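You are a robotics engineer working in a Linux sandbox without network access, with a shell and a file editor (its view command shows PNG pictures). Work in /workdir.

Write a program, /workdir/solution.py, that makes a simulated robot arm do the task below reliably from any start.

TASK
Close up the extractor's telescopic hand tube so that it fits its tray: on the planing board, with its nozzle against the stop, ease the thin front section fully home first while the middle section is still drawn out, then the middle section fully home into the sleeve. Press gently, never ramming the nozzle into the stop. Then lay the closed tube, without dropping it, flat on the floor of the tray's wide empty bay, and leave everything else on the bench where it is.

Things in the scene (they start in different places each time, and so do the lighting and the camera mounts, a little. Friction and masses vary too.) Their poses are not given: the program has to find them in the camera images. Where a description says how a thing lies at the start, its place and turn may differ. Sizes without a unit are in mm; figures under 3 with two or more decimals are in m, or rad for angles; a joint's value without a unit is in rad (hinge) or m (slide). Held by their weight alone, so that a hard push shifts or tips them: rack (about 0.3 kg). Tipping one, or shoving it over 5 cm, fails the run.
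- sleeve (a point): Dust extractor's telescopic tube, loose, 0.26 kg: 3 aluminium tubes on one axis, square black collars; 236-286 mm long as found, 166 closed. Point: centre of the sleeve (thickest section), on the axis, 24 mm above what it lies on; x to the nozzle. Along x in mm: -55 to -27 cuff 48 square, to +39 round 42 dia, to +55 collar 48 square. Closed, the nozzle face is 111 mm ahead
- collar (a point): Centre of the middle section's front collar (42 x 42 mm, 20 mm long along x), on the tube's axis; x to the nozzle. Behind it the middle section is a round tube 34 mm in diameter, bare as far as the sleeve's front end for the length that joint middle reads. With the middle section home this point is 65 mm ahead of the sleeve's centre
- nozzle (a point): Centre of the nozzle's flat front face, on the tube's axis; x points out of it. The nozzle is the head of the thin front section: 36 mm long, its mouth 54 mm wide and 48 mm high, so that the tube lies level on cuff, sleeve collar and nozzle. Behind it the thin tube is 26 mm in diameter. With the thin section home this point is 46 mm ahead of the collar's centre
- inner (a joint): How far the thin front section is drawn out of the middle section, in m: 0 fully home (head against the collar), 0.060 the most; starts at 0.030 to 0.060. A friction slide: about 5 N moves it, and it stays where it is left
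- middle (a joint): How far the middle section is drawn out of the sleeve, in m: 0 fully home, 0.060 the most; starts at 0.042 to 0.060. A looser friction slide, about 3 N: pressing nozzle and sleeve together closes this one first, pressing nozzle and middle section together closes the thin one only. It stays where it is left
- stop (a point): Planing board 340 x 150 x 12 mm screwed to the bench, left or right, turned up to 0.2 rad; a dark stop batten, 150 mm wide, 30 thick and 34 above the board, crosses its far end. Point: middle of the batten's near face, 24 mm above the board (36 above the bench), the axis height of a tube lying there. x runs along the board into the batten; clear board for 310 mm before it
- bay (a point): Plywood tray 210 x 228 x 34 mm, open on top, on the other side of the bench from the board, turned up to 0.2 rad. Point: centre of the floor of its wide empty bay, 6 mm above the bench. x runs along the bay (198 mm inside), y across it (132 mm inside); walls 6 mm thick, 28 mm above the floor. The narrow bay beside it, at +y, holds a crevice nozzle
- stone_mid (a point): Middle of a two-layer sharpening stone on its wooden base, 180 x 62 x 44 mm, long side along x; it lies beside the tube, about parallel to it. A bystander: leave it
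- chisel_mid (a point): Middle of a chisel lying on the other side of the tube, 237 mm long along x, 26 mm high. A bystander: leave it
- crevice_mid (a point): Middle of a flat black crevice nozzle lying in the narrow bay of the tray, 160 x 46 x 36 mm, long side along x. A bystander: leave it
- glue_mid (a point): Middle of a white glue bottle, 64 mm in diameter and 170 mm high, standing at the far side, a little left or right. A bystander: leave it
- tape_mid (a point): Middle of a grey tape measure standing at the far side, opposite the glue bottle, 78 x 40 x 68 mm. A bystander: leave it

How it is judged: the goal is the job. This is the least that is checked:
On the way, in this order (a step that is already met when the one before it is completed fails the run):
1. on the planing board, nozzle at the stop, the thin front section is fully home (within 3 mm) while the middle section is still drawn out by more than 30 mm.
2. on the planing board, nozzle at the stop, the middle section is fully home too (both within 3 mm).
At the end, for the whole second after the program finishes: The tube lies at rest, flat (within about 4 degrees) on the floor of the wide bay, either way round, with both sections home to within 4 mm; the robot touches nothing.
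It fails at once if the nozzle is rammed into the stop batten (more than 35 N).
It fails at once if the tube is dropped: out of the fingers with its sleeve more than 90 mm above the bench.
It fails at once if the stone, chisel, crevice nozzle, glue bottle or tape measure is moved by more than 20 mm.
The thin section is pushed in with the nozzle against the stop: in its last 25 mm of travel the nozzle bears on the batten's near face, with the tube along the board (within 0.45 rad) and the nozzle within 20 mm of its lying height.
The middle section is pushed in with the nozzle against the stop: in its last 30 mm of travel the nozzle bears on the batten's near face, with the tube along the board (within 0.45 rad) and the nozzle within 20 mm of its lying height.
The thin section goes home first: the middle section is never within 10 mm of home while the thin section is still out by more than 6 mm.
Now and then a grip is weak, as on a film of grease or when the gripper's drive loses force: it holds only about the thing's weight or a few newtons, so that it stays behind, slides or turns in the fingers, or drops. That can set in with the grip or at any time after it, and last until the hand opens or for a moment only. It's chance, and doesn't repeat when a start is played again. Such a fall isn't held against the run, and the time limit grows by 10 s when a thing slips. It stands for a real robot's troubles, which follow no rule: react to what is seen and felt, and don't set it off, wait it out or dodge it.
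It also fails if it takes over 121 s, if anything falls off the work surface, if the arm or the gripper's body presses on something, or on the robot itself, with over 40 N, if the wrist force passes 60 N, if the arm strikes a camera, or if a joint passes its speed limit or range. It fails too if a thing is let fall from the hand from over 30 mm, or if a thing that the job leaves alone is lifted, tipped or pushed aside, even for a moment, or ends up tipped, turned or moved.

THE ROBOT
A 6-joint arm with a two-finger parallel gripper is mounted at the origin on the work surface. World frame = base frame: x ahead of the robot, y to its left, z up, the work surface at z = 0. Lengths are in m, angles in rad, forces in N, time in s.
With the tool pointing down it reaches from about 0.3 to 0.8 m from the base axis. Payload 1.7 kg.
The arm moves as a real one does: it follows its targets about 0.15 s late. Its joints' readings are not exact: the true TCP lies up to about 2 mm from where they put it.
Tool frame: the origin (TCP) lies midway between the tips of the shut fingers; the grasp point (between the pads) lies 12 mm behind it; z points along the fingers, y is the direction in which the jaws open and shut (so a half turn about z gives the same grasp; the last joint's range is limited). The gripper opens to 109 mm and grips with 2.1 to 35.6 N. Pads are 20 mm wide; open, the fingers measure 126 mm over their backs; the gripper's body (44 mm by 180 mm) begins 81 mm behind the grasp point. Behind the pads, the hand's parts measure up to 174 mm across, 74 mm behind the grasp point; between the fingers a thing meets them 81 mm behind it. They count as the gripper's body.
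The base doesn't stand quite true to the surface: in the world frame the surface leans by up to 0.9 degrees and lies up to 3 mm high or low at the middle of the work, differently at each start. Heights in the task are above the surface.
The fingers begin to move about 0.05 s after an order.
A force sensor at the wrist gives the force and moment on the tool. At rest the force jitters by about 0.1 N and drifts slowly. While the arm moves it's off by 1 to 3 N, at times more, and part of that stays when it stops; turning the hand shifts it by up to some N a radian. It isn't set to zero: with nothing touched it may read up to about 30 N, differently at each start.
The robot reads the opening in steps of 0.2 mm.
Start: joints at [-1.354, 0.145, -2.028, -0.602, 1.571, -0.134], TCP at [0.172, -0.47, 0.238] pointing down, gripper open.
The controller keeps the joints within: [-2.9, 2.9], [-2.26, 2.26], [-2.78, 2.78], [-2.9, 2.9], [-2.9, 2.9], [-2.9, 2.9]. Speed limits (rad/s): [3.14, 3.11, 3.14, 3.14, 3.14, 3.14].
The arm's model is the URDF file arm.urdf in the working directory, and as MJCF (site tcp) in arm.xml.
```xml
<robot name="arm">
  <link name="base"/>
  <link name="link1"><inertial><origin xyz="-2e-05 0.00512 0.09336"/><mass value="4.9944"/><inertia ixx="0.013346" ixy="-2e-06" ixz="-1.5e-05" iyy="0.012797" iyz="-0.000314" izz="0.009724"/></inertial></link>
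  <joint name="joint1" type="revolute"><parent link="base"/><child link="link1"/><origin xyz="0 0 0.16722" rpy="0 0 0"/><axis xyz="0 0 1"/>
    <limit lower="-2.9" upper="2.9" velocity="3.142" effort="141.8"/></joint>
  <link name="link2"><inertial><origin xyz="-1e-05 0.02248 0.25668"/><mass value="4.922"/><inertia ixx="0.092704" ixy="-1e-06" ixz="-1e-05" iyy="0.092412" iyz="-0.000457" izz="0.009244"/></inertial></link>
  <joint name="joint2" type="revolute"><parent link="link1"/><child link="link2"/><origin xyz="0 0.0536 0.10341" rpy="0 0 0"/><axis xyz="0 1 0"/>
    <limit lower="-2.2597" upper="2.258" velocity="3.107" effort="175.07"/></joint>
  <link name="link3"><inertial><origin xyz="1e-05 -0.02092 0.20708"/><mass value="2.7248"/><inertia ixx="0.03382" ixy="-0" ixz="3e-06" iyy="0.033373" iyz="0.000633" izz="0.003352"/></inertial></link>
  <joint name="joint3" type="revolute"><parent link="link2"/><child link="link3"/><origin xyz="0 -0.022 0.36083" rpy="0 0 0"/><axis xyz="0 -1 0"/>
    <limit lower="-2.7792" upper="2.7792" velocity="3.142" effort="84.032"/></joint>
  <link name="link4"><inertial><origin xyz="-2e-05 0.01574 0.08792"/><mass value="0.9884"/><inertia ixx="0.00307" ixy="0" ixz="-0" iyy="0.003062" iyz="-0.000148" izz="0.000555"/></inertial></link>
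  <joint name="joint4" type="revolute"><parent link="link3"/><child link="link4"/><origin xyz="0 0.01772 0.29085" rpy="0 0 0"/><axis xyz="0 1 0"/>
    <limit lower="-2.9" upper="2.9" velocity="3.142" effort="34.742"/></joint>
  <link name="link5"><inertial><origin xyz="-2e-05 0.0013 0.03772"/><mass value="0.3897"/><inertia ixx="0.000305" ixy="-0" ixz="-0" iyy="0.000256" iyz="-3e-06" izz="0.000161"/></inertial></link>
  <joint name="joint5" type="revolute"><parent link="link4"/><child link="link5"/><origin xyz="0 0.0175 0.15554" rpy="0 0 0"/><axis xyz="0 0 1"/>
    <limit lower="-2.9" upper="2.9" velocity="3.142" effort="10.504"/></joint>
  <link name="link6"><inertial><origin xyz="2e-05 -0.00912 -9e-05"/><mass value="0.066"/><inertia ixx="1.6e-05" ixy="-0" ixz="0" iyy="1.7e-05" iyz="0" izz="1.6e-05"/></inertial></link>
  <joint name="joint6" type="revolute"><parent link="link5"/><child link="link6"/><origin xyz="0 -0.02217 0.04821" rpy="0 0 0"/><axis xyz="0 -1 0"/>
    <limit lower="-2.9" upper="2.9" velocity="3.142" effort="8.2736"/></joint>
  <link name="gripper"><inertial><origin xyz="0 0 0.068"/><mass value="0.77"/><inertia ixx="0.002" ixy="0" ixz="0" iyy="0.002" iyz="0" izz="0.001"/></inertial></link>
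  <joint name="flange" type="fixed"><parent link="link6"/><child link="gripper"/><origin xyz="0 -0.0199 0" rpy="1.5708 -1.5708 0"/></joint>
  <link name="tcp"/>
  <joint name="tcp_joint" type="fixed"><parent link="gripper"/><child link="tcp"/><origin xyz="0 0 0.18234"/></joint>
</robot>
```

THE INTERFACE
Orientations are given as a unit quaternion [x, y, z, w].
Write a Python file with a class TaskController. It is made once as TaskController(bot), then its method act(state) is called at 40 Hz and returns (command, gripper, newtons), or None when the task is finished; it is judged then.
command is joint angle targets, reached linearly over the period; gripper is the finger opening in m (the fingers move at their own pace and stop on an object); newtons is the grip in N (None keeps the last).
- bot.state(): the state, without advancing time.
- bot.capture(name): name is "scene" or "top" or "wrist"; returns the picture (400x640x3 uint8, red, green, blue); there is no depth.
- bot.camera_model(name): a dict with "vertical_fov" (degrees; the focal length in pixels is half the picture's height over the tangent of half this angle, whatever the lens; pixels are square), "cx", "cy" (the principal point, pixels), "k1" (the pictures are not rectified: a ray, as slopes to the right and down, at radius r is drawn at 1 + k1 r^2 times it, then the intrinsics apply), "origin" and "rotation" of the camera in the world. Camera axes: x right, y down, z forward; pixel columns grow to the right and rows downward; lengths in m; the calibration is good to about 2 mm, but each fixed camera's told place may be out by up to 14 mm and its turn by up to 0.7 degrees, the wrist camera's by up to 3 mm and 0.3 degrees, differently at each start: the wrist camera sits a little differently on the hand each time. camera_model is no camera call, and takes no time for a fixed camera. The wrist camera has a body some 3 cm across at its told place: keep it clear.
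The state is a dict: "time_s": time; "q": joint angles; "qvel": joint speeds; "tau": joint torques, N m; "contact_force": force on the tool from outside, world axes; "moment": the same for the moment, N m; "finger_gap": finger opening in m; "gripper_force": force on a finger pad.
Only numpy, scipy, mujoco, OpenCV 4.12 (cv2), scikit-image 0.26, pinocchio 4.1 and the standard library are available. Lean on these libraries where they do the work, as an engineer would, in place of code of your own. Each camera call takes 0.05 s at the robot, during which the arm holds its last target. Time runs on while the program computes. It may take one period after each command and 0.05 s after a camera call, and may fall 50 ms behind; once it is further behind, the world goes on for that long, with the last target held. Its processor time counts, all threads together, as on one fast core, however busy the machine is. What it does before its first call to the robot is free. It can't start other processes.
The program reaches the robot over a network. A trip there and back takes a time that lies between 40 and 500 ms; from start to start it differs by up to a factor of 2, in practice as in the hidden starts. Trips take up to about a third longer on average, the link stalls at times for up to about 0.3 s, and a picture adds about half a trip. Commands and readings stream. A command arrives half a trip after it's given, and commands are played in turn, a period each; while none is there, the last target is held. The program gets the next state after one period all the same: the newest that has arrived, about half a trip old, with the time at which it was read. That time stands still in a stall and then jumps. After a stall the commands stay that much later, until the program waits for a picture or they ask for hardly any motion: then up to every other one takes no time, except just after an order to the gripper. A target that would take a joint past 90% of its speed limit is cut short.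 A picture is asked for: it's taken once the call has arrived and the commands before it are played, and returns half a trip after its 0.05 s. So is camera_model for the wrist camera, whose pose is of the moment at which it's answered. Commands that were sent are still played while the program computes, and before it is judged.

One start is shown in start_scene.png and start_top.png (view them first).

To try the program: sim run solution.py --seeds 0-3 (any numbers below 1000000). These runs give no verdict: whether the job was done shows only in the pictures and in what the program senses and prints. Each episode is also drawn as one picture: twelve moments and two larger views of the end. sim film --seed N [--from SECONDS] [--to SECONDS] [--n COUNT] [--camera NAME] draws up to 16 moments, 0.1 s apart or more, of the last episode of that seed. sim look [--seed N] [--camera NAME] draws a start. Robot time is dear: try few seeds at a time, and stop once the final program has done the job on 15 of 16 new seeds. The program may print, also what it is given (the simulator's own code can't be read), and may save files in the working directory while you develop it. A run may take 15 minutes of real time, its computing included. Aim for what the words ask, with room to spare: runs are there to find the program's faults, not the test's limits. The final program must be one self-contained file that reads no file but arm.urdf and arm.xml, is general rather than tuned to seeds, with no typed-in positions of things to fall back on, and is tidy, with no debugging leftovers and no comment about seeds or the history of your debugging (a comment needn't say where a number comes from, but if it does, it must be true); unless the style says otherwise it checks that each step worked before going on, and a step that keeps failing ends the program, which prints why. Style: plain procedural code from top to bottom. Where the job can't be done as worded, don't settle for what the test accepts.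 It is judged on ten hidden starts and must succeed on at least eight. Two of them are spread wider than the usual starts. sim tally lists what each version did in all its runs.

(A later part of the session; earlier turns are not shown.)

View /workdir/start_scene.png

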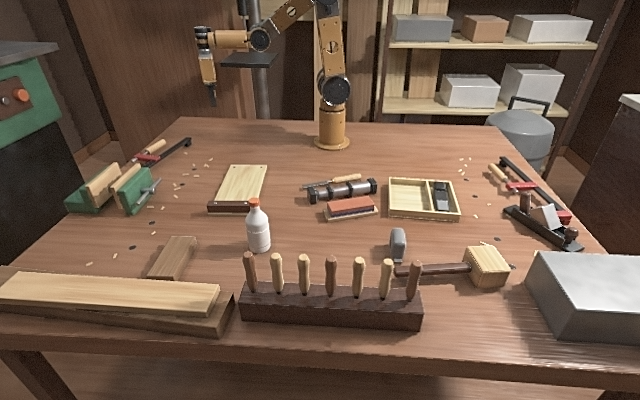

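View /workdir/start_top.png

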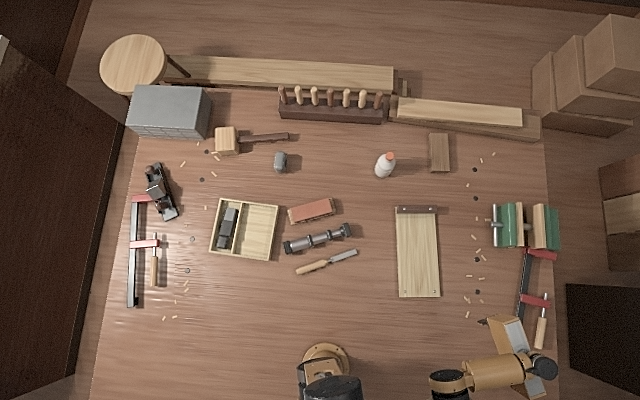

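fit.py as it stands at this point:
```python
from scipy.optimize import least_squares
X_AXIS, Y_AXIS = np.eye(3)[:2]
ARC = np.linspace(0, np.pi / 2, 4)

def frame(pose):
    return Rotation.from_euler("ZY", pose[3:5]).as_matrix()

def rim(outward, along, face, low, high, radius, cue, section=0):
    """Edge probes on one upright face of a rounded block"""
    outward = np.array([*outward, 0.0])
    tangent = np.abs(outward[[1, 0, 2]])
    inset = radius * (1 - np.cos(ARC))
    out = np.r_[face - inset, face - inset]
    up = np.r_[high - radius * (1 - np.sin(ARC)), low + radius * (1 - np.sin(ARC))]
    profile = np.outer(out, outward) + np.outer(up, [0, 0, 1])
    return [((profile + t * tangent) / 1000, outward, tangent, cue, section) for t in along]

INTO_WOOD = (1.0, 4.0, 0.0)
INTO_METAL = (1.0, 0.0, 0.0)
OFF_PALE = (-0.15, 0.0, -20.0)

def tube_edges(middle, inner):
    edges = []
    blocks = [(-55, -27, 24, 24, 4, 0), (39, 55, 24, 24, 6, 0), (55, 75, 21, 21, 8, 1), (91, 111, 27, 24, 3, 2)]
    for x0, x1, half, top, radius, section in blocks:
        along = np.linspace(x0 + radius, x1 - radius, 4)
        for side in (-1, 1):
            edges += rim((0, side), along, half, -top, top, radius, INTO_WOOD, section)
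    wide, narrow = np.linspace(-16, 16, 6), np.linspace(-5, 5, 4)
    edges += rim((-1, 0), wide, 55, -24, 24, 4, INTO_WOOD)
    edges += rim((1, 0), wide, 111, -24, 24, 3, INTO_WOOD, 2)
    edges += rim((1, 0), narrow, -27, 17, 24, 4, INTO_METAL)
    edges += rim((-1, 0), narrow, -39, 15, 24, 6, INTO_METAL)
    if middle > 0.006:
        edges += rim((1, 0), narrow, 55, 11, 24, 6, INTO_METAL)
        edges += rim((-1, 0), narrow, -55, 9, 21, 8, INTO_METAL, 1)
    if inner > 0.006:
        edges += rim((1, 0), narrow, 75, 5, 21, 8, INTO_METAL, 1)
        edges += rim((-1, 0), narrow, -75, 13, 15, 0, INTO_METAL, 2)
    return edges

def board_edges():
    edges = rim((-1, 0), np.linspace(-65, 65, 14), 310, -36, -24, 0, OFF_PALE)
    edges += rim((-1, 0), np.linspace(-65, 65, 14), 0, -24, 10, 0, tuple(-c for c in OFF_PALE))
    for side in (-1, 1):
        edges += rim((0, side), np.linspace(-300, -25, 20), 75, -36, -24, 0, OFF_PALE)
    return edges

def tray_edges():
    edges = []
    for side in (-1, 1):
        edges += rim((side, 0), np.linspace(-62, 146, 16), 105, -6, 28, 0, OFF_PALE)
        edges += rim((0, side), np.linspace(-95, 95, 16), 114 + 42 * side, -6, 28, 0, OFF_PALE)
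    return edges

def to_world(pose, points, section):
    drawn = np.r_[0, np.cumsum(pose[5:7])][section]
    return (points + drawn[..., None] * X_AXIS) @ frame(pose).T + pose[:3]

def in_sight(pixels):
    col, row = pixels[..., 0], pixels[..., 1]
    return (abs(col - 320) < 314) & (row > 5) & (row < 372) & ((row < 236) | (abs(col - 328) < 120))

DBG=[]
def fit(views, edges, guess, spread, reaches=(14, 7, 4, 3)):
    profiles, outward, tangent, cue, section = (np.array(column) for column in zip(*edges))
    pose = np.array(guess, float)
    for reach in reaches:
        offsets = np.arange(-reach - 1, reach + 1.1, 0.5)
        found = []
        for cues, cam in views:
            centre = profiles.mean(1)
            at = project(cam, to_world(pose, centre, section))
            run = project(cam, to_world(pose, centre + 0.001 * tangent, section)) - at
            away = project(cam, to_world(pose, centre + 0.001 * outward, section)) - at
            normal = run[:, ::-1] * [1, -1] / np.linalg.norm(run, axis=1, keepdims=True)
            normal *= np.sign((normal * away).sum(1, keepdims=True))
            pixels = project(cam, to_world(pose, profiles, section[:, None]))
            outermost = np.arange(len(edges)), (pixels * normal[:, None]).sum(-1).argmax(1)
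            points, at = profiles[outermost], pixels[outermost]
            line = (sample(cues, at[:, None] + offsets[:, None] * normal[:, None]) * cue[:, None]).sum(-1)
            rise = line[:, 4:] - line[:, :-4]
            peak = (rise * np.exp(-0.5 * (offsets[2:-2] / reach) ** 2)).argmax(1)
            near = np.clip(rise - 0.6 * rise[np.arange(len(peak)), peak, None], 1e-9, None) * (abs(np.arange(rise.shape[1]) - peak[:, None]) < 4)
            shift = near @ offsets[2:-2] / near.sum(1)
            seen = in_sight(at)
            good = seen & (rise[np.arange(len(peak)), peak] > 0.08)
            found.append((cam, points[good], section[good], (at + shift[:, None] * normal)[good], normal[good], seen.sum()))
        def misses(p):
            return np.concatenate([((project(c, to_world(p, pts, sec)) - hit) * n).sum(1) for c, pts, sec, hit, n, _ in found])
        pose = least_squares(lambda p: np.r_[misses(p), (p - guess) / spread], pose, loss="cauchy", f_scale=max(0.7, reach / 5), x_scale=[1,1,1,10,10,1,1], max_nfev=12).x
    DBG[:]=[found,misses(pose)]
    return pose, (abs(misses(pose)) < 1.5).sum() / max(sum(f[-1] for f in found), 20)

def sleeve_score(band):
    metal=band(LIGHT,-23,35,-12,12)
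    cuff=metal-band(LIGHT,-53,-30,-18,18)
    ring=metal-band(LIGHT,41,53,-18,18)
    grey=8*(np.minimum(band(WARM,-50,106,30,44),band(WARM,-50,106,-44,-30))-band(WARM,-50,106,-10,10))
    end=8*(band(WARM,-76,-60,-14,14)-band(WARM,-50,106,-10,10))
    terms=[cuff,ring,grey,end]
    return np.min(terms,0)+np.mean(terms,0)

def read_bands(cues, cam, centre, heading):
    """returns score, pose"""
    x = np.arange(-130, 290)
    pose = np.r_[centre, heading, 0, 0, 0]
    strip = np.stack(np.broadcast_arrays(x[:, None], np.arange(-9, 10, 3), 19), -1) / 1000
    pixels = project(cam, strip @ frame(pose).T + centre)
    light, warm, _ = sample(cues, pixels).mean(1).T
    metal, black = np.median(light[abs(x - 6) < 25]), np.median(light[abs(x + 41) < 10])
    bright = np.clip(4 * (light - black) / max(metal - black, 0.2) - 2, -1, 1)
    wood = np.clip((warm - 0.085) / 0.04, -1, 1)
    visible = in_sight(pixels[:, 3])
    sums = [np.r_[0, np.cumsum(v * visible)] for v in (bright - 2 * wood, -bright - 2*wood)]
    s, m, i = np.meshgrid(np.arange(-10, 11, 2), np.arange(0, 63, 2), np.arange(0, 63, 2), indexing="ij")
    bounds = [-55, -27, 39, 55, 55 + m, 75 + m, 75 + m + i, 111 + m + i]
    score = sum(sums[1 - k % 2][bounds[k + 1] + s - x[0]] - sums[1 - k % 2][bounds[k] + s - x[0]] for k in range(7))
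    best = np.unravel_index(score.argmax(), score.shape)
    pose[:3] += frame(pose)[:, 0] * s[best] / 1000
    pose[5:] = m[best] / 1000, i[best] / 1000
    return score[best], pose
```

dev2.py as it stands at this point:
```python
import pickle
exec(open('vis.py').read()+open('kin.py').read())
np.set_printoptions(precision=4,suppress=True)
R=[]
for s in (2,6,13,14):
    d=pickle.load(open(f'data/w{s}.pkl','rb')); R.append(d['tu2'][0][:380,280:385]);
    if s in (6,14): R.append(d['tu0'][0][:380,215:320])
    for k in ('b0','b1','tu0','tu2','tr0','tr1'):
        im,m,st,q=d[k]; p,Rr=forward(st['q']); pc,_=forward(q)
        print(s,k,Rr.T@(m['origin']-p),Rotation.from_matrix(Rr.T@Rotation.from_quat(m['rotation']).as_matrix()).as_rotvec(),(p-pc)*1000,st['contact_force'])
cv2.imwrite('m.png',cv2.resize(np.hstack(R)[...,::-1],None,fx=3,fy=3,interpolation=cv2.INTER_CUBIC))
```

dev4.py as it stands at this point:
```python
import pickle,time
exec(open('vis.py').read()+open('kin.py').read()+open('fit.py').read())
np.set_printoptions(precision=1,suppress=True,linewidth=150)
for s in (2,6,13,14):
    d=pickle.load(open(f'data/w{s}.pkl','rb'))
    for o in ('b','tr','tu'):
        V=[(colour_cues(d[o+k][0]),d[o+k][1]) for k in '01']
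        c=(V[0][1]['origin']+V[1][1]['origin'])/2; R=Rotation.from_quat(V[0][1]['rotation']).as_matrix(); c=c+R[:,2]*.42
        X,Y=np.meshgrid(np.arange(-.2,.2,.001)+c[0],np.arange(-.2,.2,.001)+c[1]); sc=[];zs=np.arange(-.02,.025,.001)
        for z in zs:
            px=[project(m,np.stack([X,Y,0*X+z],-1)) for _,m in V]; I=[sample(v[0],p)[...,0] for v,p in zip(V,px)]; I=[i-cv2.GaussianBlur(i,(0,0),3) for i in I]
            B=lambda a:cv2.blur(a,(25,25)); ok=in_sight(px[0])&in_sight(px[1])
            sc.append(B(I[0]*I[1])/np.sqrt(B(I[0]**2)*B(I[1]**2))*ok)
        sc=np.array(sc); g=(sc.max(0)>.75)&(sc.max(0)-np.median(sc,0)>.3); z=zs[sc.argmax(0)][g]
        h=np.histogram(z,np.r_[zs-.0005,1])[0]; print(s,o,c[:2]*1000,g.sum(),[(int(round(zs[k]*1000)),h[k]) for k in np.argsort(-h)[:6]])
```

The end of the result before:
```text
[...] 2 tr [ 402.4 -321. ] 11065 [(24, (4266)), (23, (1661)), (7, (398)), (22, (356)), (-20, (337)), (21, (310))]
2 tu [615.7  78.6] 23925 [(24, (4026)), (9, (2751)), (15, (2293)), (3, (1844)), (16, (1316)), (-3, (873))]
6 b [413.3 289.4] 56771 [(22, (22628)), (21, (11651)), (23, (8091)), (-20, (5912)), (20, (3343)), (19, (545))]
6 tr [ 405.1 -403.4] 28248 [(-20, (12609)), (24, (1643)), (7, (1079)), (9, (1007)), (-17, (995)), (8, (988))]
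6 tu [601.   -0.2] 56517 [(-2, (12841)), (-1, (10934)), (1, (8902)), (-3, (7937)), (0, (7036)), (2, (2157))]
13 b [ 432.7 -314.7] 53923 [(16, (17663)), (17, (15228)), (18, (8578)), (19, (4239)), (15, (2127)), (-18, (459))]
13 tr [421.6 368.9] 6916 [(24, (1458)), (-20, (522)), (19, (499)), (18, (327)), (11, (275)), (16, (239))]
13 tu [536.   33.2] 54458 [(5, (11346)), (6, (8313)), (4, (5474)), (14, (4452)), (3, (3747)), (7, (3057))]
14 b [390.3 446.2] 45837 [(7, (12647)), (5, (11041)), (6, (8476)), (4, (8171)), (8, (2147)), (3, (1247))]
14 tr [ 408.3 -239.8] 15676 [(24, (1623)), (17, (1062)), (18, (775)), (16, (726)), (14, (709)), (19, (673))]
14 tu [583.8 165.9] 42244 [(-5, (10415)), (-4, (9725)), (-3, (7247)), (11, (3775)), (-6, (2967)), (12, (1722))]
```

```bash
cd /workdir; python3 - <<'E'
s=open('fit.py').read()
s=s.replace("""            line = (sample(cues, at[:, None] + offsets[:, None] * normal[:, None]) * cue[:, None]).sum(-1)
""","""            line = sample(cues, at[:, None] + offsets[:, None] * normal[:, None])
            light = np.exp(line[..., LIGHT])
            line[..., LIGHT] = light / light.mean(1, keepdims=True)
            line = (line * cue[:, None]).sum(-1)
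""").replace("INTO_WOOD = (1.0, 4.0, 0.0)","INTO_WOOD = (1.0, WW, 0.0)")
open('fit.py','w').write(s)
E
for w in 4 1.5; do sed -i "1s/.*/import pickle,time; WW=$w/" dev3.py; python3 dev3.py | grep tu; echo; done
```

View /workdir/m.png

```text
2 tu 0 [  684.3    69.4    16.  -3147.2     0.4    56.1    48.2] 0.9 0.02
2 tu 1 [  684.9    68.2    17.2 -3145.9     0.4    56.4    47.9] 0.97 0.02
2 tu 2 [  685.2    67.8    17.  -3147.6     0.4    56.5    48.1] 0.99 0.02
2 tu 012 [  684.9    68.4    18.4 -3146.8    -0.8    55.6    47.6] 0.93 0.04
2 tu 01 [  684.7    68.6    18.4 -3146.7    -1.4    55.5    47.5] 0.9 0.03
6 tu 0 [ 660.8  -57.8   22.8 2359.2    0.7   55.5   56.1] 0.96 0.03
6 tu 1 [ 661.   -58.8   22.1 2365.6    0.3   55.5   59.2] 0.94 0.02
6 tu 2 [ 661.4  -59.4   22.8 2361.9   -0.    55.4   56.9] 0.96 0.03
6 tu 012 [ 661.   -58.5   23.9 2362.6   -9.9   54.3   55.9] 0.89 0.04
6 tu 01 [ 660.8  -58.1   23.6 2362.7  -13.8   54.3   55.7] 0.91 0.03
13 tu 0 [ 464.3   54.4   14.4 -499.4   55.    61.7   35.9] 0.9 0.02
13 tu 1 [ 466.3   51.    20.7 -506.8    0.3   59.5   33.4] 0.96 0.02
13 tu 2 [ 466.1   51.2   19.2 -510.4    4.8   60.2   34.4] 0.94 0.02
13 tu 012 [ 467.    51.    21.8 -508.5    0.1   59.3   33. ] 0.91 0.03
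13 tu 01 [ 467.    51.1   21.9 -507.9    1.    59.3   33.1] 0.88 0.02
14 tu 0 [  571.8   213.9    19.1 -1329.5    -1.7    50.6    50.9] 0.69 0.02
14 tu 1 [  569.3   217.2     9.9 -1330.4     0.5    55.3    52.1] 0.69 0.02
14 tu 2 [  571.2   216.9    11.8 -1327.3     0.5    54.9    49.6] 0.88 0.02
14 tu 012 [  571.8   214.4    17.2 -1329.3    -8.4    52.8    49.5] 0.78 0.04
14 tu 01 [  571.9   214.4    17.5 -1329.7    -7.3    52.9    49.5] 0.74 0.03

2 tu 0 [  684.4    69.5    16.8 -3144.6     0.3    55.9    48.1] 0.87 0.02
2 tu 1 [  685.     68.1    17.6 -3147.2     0.1    56.3    47.9] 0.91 0.02
2 tu 2 [  685.3    67.9    17.4 -3147.2     0.4    56.3    48.1] 0.97 0.02
2 tu 012 [  684.9    68.3    18.6 -3147.3    -1.1    55.6    47.6] 0.88 0.03
2 tu 01 [  684.8    68.5    18.6 -3147.5    -1.5    55.5    47.5] 0.82 0.02
6 tu 0 [ 660.8  -57.8   22.8 2358.8    1.3   55.5   56.1] 0.94 0.03
6 tu 1 [ 661.   -58.8   22.1 2366.     0.5   55.5   58.9] 0.93 0.03
6 tu 2 [ 661.3  -59.4   23.2 2361.9   -0.1   55.3   56.7] 0.96 0.03
6 tu 012 [ 661.   -58.6   24.3 2362.5   -8.4   54.3   55.9] 0.89 0.05
6 tu 01 [ 660.8  -58.1   24.1 2362.3  -11.1   54.2   55.8] 0.91 0.04
13 tu 0 [ 467.1   51.2   21.9 -510.1    0.2   59.4   33.3] 0.81 0.02
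13 tu 1 [ 466.9   51.    22.  -505.4   -0.9   59.1   33.2] 0.85 0.02
13 tu 2 [ 465.8   51.2   18.8 -510.6   14.7   60.2   35. ] 0.94 0.02
13 tu 012 [ 466.9   51.    21.6 -508.4    2.7   59.4   33.2] 0.86 0.03
13 tu 01 [ 466.9   51.1   21.8 -508.     2.8   59.3   33.3] 0.81 0.02
14 tu 0 [  571.7   213.7    19.6 -1329.7    -2.2    50.6    50.8] 0.65 0.03
14 tu 1 [  568.8   217.5     9.2 -1329.5     0.8    55.6    52.5] 0.68 0.03
14 tu 2 [  571.2   216.8    12.1 -1327.      0.4    54.7    49.6] 0.84 0.03
14 tu 012 [  571.8   214.3    17.5 -1329.2    -8.2    52.7    49.5] 0.75 0.06
14 tu 01 [  571.8   211.4    23.3 -1345.8   -62.8    51.5    46.7] 0.79 0.05
```

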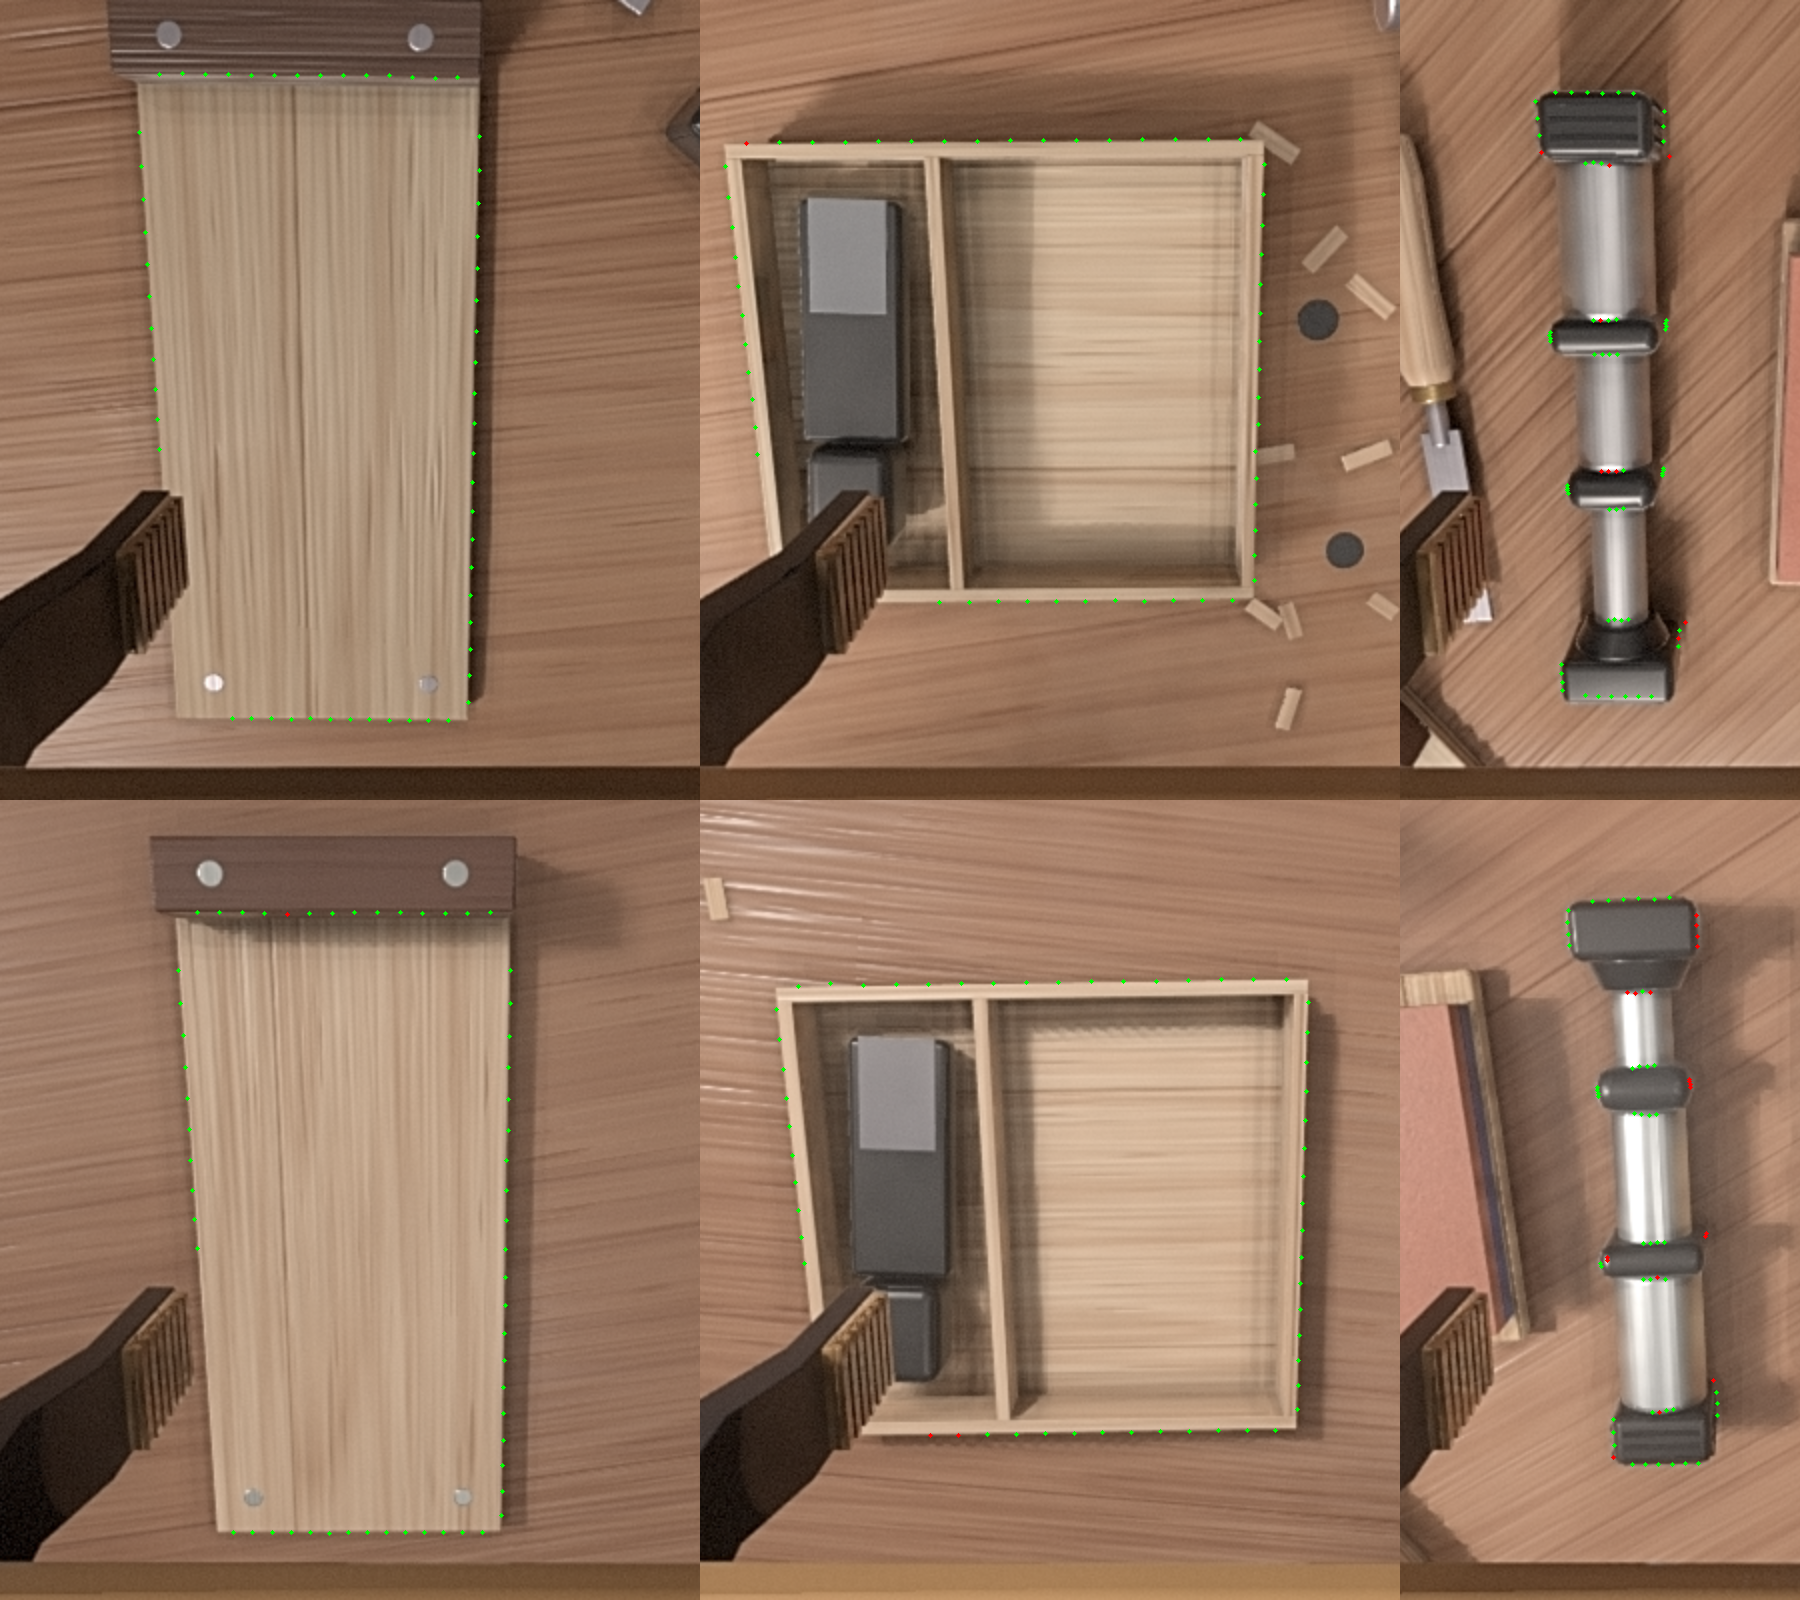

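```bash
cd /workdir; sed -i 's/WW/4.0/' fit.py; cat vis.py kin.py fit.py > probe.py; cat >> probe.py <<'E'
import pickle
np.set_printoptions(precision=1,suppress=True,linewidth=150)
class TaskController:
    def __init__(s,bot):
        s.bot=bot; s.g=None
    def act(s,st):
        s.st=st
        if s.g is None: s.q=st['q'].copy(); s.g=s.run(); s.gap=.109
        try: next(s.g)
        except StopIteration: return None
        return s.q,s.gap,20
    def go(s,x,y,z,yaw):
        az=np.arctan2(y,x)-.13
        yaw=az+(yaw-az+np.pi)%(2*np.pi)-np.pi
        q=inverse(np.array([x,y,z,yaw]),[az,.3,-1.8,-.5,1.57,az-yaw]); q0=s.q
        n=int(40*(0.5+np.abs(q-q0).max()/1.1))
        for t in np.arange(1,n+1)/n:
            s.q=q0+(q-q0)*(10*t**3-15*t**4+6*t**5); yield
        for _ in range(14): yield
    def touch(s,name,x,y,z,yaw):
        s.gap=0
        yield from s.go(x,y,z+.012,yaw)
        for _ in range(20): yield
        f0=s.st['contact_force'][2]; zz=z+.012; L=[]
        while s.st['contact_force'][2]-f0<2.5:
            zz-=.004/40; s.q=inverse(np.array([x,y,zz,yaw]),s.q); yield
        zc=forward(s.st['q'])[0][2]
        for _ in range(24):
            L.append(s.st['contact_force'][2]-f0); yield
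        print(name,'at',x,y,'pred',z*1e3,'contact',zc*1e3,'cmd',zz*1e3,'final',forward(s.st['q'])[0][2]*1e3,np.array(L)[::3])
        s.gap=.109
        yield from s.go(x,y,.24,yaw)
    def run(s):
        d=pickle.load(open('data/w%d.pkl'%SEED,'rb'))
        B,T,U={2:([.5438,.3788,.042,.073],[.4026,-.3677,.0034,0],[.6847,.0686,.0184,-3.1467]),13:([.5618,-.3499,.0399,-.153],[.4255,.309,.0116,.11],[.467,.051,.0219,-.508])}[SEED]
        def b(): yield from s.touch('board',B[0]-.08,B[1],B[2]-.024,0)
        def t(): yield from s.touch('tray',T[0],T[1],T[2],0)
        def u(): yield from s.touch('cuff',U[0]-.041*np.cos(U[3]),U[1]-.041*np.sin(U[3]),U[2]+.024,0)
        for f in ((t,u,b) if SEED==2 else (b,u,t)): yield from f()
E
for s in 2 13; do (echo SEED=$s; cat probe.py) > probe2.py; sim run probe2.py --seeds $s; done
```

```text
seed 2: ran (24.72 s)
  peaks (forces smoothed over 0.04 s; joint_speed as a share of its limit): {'wrist_N': 45.57, 'joint_speed': 0.4}
  printed:
    tray at 0.4026 -0.3677 pred 3.4 contact 0.07294884927042111 cmd -1.399999999999962 final 0.020911519170885295 [2.9 4.5 5.5 7.5 8.5 9.4 9.4 9.1]
    cuff at 0.7256994652589216 0.06839059970755161 pred 42.4 contact 47.132570476971395 cmd 45.29999999999974 final 47.08731259391124 [2.7 3.8 5.7 5.9 6.6 7.2 7.  6.7]
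    board at 0.46379999999999993 0.3788 pred 18.000000000000004 contact 13.890384163758206 cmd 11.800000000000113 final 13.719338080925542 [ 3.2  8.8 13.2 17.4 21.5 26.7 30.7 31.1]
seed 2 drawn, picture: /workdir/pics/film_42_2.png
1 run
seed 13: ran (25.92 s)
  peaks (forces smoothed over 0.04 s; joint_speed as a share of its limit): {'wrist_N': 35.35, 'joint_speed': 0.4}
  printed:
    board at 0.48179999999999995 -0.3499 pred 15.899999999999997 contact 10.653897296676679 cmd 9.100000000000112 final 10.548734378063335 [ 5.2 10.1 14.3 19.9 19.9 25.  25.1 25.3]
    cuff at 0.4311775162439926 0.07094366208976138 pred 45.9 contact 49.11952059340624 cmd 47.599999999999696 final 49.04375191795193 [ 3.5  5.2  7.   7.   7.  14.1 13.8 13.8]
    tray at 0.4255 0.309 pred 11.6 contact 7.925018330857597 cmd 5.500000000000088 final 7.8446459875242684 [ 5.2  6.   9.3 11.1 11.6 13.3 14.7 16.3]
seed 13 drawn, picture: /workdir/pics/film_43_13.png
1 run
```

```bash
cd /workdir; cat > dev5.py <<'E'
import pickle,time
exec(open('vis.py').read()+open('kin.py').read()+open('fit.py').read())
out=[]
for s,P in ((2,[.6847,.0686,.0184,-3.1467,0,.0555,.0475]),(13,[.467,.051,.0219,-.508,0,.0593,.033])):
    d=pickle.load(open(f'data/w{s}.pkl','rb')); P=np.array(P)
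    for k in ('tu0','tu1'):
        im,m=d[k][:2]; Z=5; big=cv2.resize(im[...,::-1],None,fx=Z,fy=Z,interpolation=cv2.INTER_CUBIC)
        for x0,x1,h,sec in ((-55,-27,24,0),(39,55,24,0),(55,75,21,1),(91,111,27,2)):
            t=min(h,24)
            for z,c in ((t,(0,255,0)),(-t,(255,255,0))):
                pts=np.array([[x0,-h,z],[x1,-h,z],[x1,h,z],[x0,h,z]])/1e3
                px=project(m,to_world(P,pts,np.full(4,sec))); cv2.polylines(big,[((px+.5)*Z-.5).round().astype('i4')],True,c)
        c=int(px[:,0].mean())*Z; out.append(big[20*Z:350*Z,c-50*Z:c+50*Z])
cv2.imwrite('m.png',np.hstack(out))
E
python3 dev5.py
```

View /workdir/m.png

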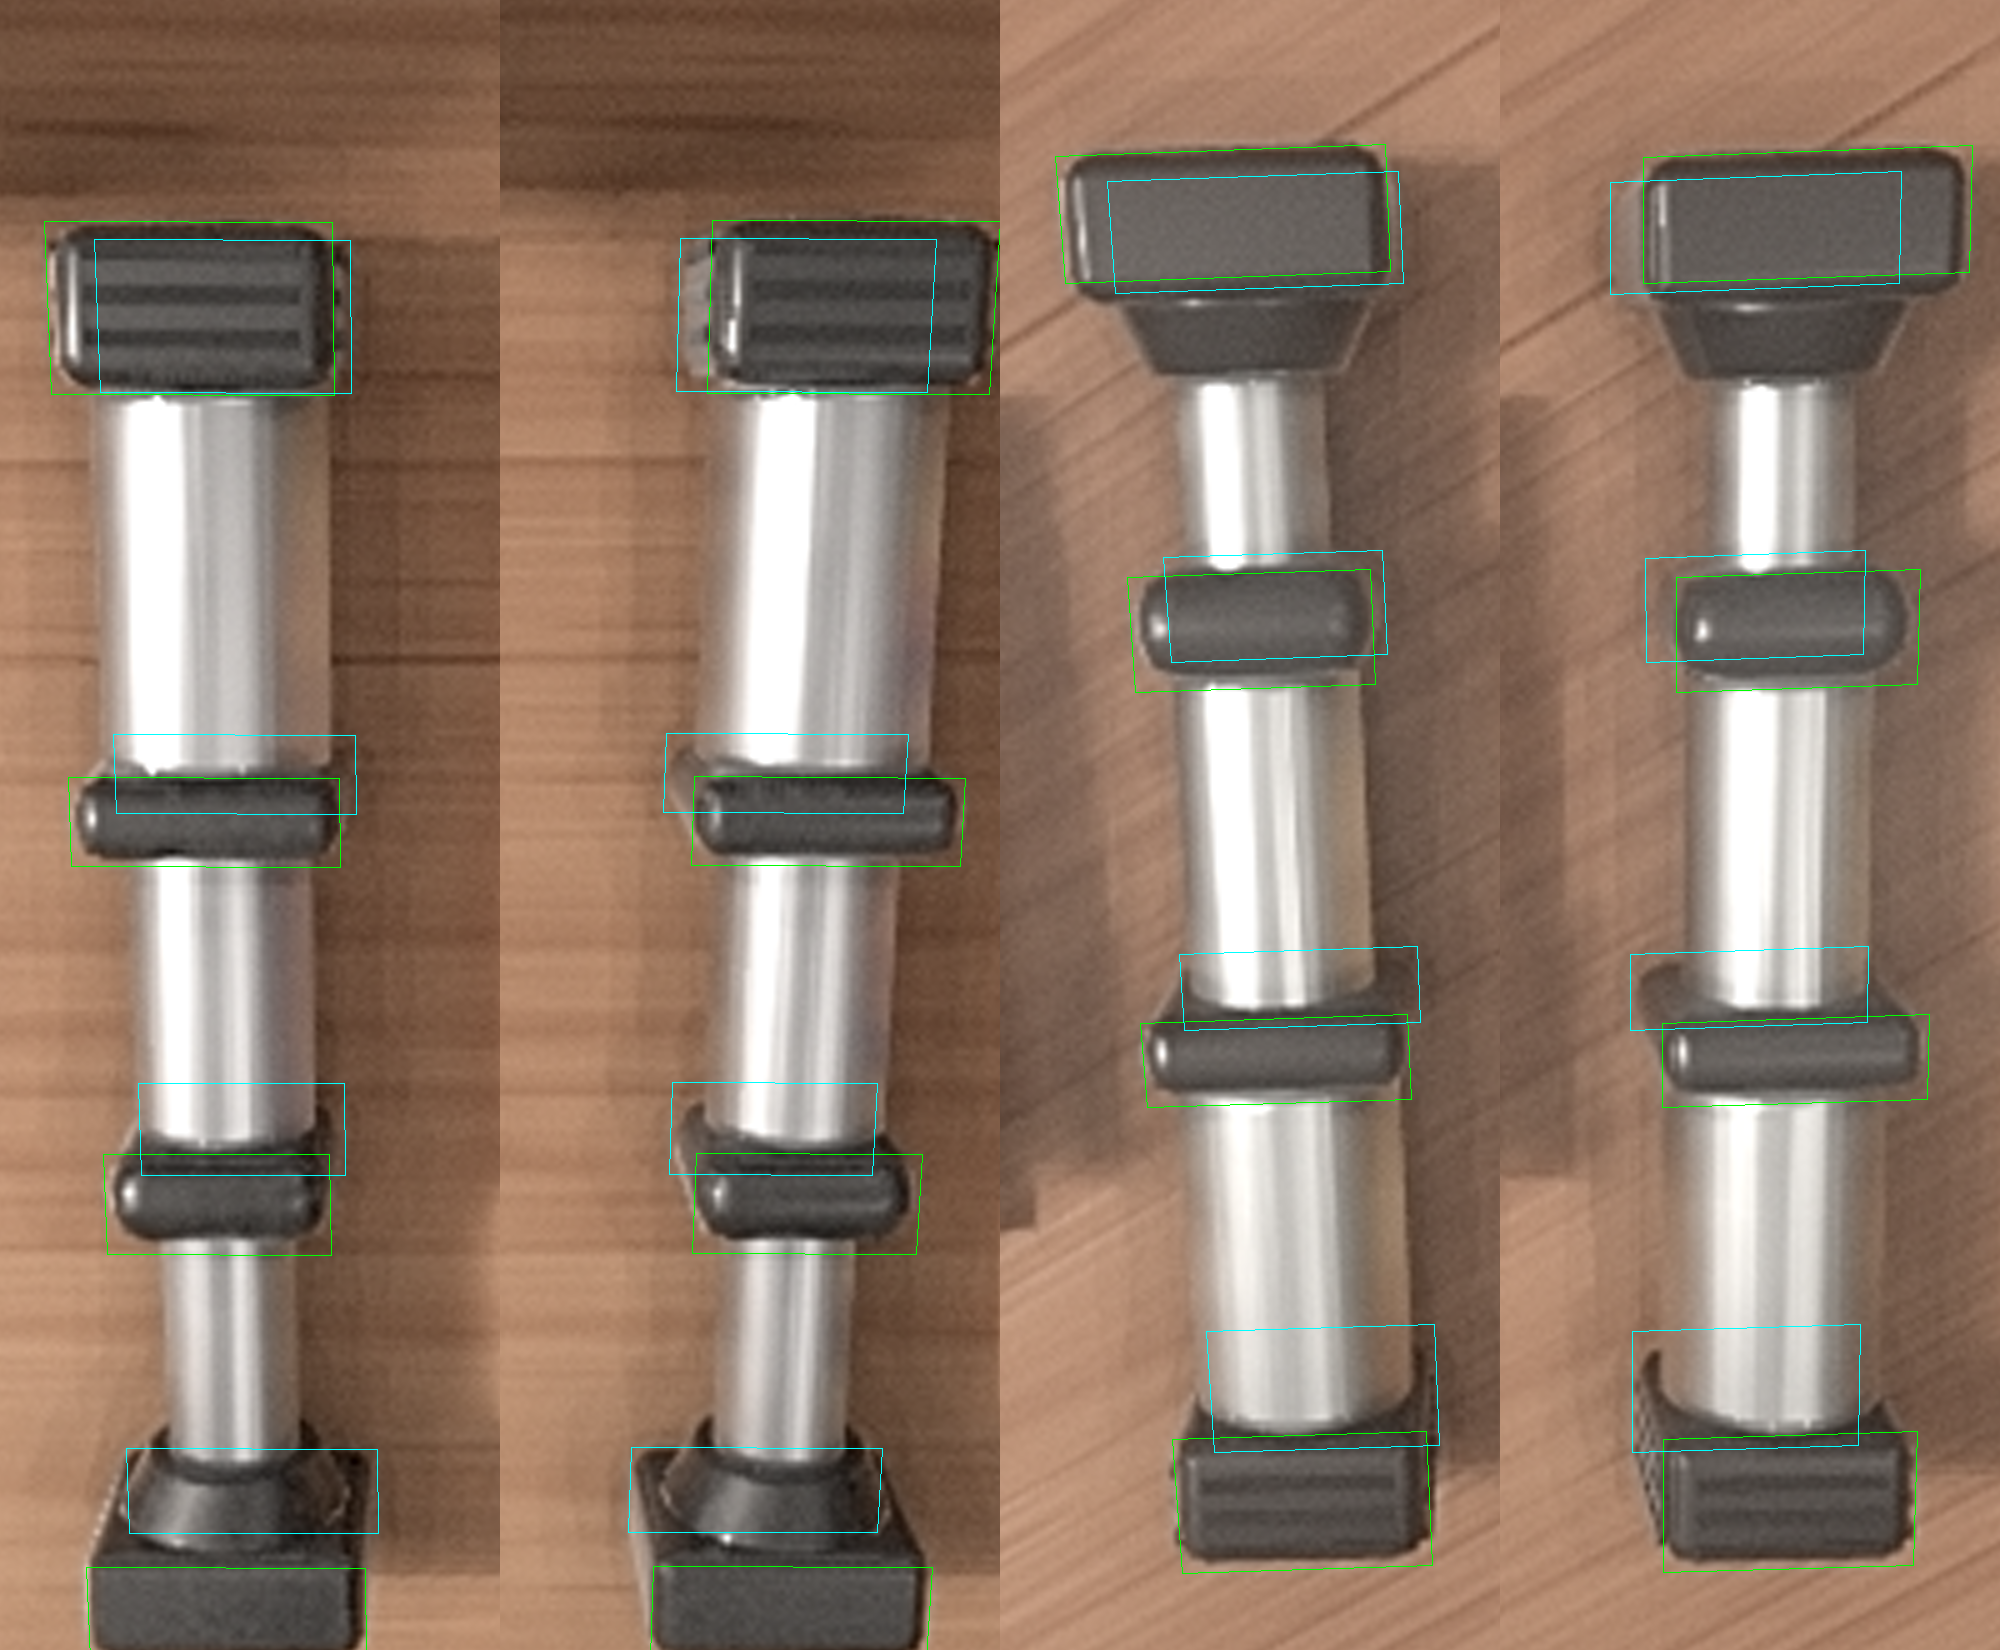

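```bash
cd /workdir; python3 - <<'E'
s=open('dev4.py').read()
s=s.replace("for s in (2,6,13,14):","rows=[]\nfor s in (2,6,13,14):").replace("np.arange(-.02,.025,.001)","np.arange(-.015,.06,.001)")
s+="""        zm=zs[sc.argmax(0)]; col=cv2.applyColorMap(np.clip((zm+.015)/.075*255,0,255).astype('u1'),cv2.COLORMAP_TURBO)*g[...,None]
        col=col.astype('u1').copy()
        for i in range(20,400,40):
            for j in range(20,400,40):
                if g[i-8:i+8,j-8:j+8].mean()>.6: cv2.putText(col,'%d'%round(np.median(zm[i-8:i+8,j-8:j+8])*1e3),(j-10,i+4),0,.5,(255,255,255))
        rows.append(col)
cv2.imwrite('m.png',np.vstack([np.hstack(rows[i*3:i*3+3]) for i in range(4)]))
"""
exec(s)
E
```

View /workdir/m.png

```text
2 b [421.7 379.5] 62403 [(17, np.int64(20589)), (16, np.int64(16214)), (18, np.int64(10001)), (10, np.int64(1500)), (9, np.int64(1397)), (15, np.int64(1336))]
2 tr [ 402.4 -321. ] 27045 [(32, np.int64(2682)), (31, np.int64(2547)), (33, np.int64(2358)), (24, np.int64(1915)), (23, np.int64(1651)), (34, np.int64(942))]
2 tu [615.7  78.6] 43287 [(42, np.int64(5449)), (9, np.int64(2877)), (3, np.int64(2362)), (15, np.int64(2118)), (-2, np.int64(1572)), (-3, np.int64(1465))]
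6 b [413.3 289.4] 78924 [(22, np.int64(22273)), (-15, np.int64(15910)), (21, np.int64(11535)), (23, np.int64(6706)), (20, np.int64(3347)), (-14, np.int64(1116))]
6 tr [ 405.1 -403.4] 51422 [(-15, np.int64(13198)), (39, np.int64(3229)), (40, np.int64(2961)), (38, np.int64(1970)), (8, np.int64(1490)), (9, np.int64(1463))]
6 tu [601.   -0.2] 64107 [(-2, np.int64(12841)), (-1, np.int64(10917)), (1, np.int64(8899)), (-3, np.int64(7937)), (0, np.int64(7033)), (2, np.int64(2131))]
13 b [ 432.7 -314.7] 78359 [(16, np.int64(18006)), (17, np.int64(15342)), (18, np.int64(8674)), (19, np.int64(4289)), (-15, np.int64(2761)), (15, np.int64(2322))]
13 tr [421.6 368.9] 27308 [(39, np.int64(3454)), (44, np.int64(2124)), (43, np.int64(1412)), (59, np.int64(976)), (45, np.int64(845)), (-15, np.int64(724))]
13 tu [536.   33.2] 64210 [(5, np.int64(11756)), (6, np.int64(8340)), (4, np.int64(5542)), (14, np.int64(4486)), (3, np.int64(3830)), (7, np.int64(3037))]
14 b [390.3 446.2] 47621 [(7, np.int64(12631)), (5, np.int64(11041)), (6, np.int64(8488)), (4, np.int64(8171)), (8, np.int64(2174)), (3, np.int64(1247))]
14 tr [ 408.3 -239.8] 62825 [(37, np.int64(2447)), (12, np.int64(2221)), (7, np.int64(2169)), (15, np.int64(2147)), (13, np.int64(2145)), (11, np.int64(2128))]
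14 tu [583.8 165.9] 50843 [(-5, np.int64(10633)), (-4, np.int64(10065)), (-3, np.int64(7291)), (11, np.int64(3848)), (-6, np.int64(3025)), (41, np.int64(2388))]
```

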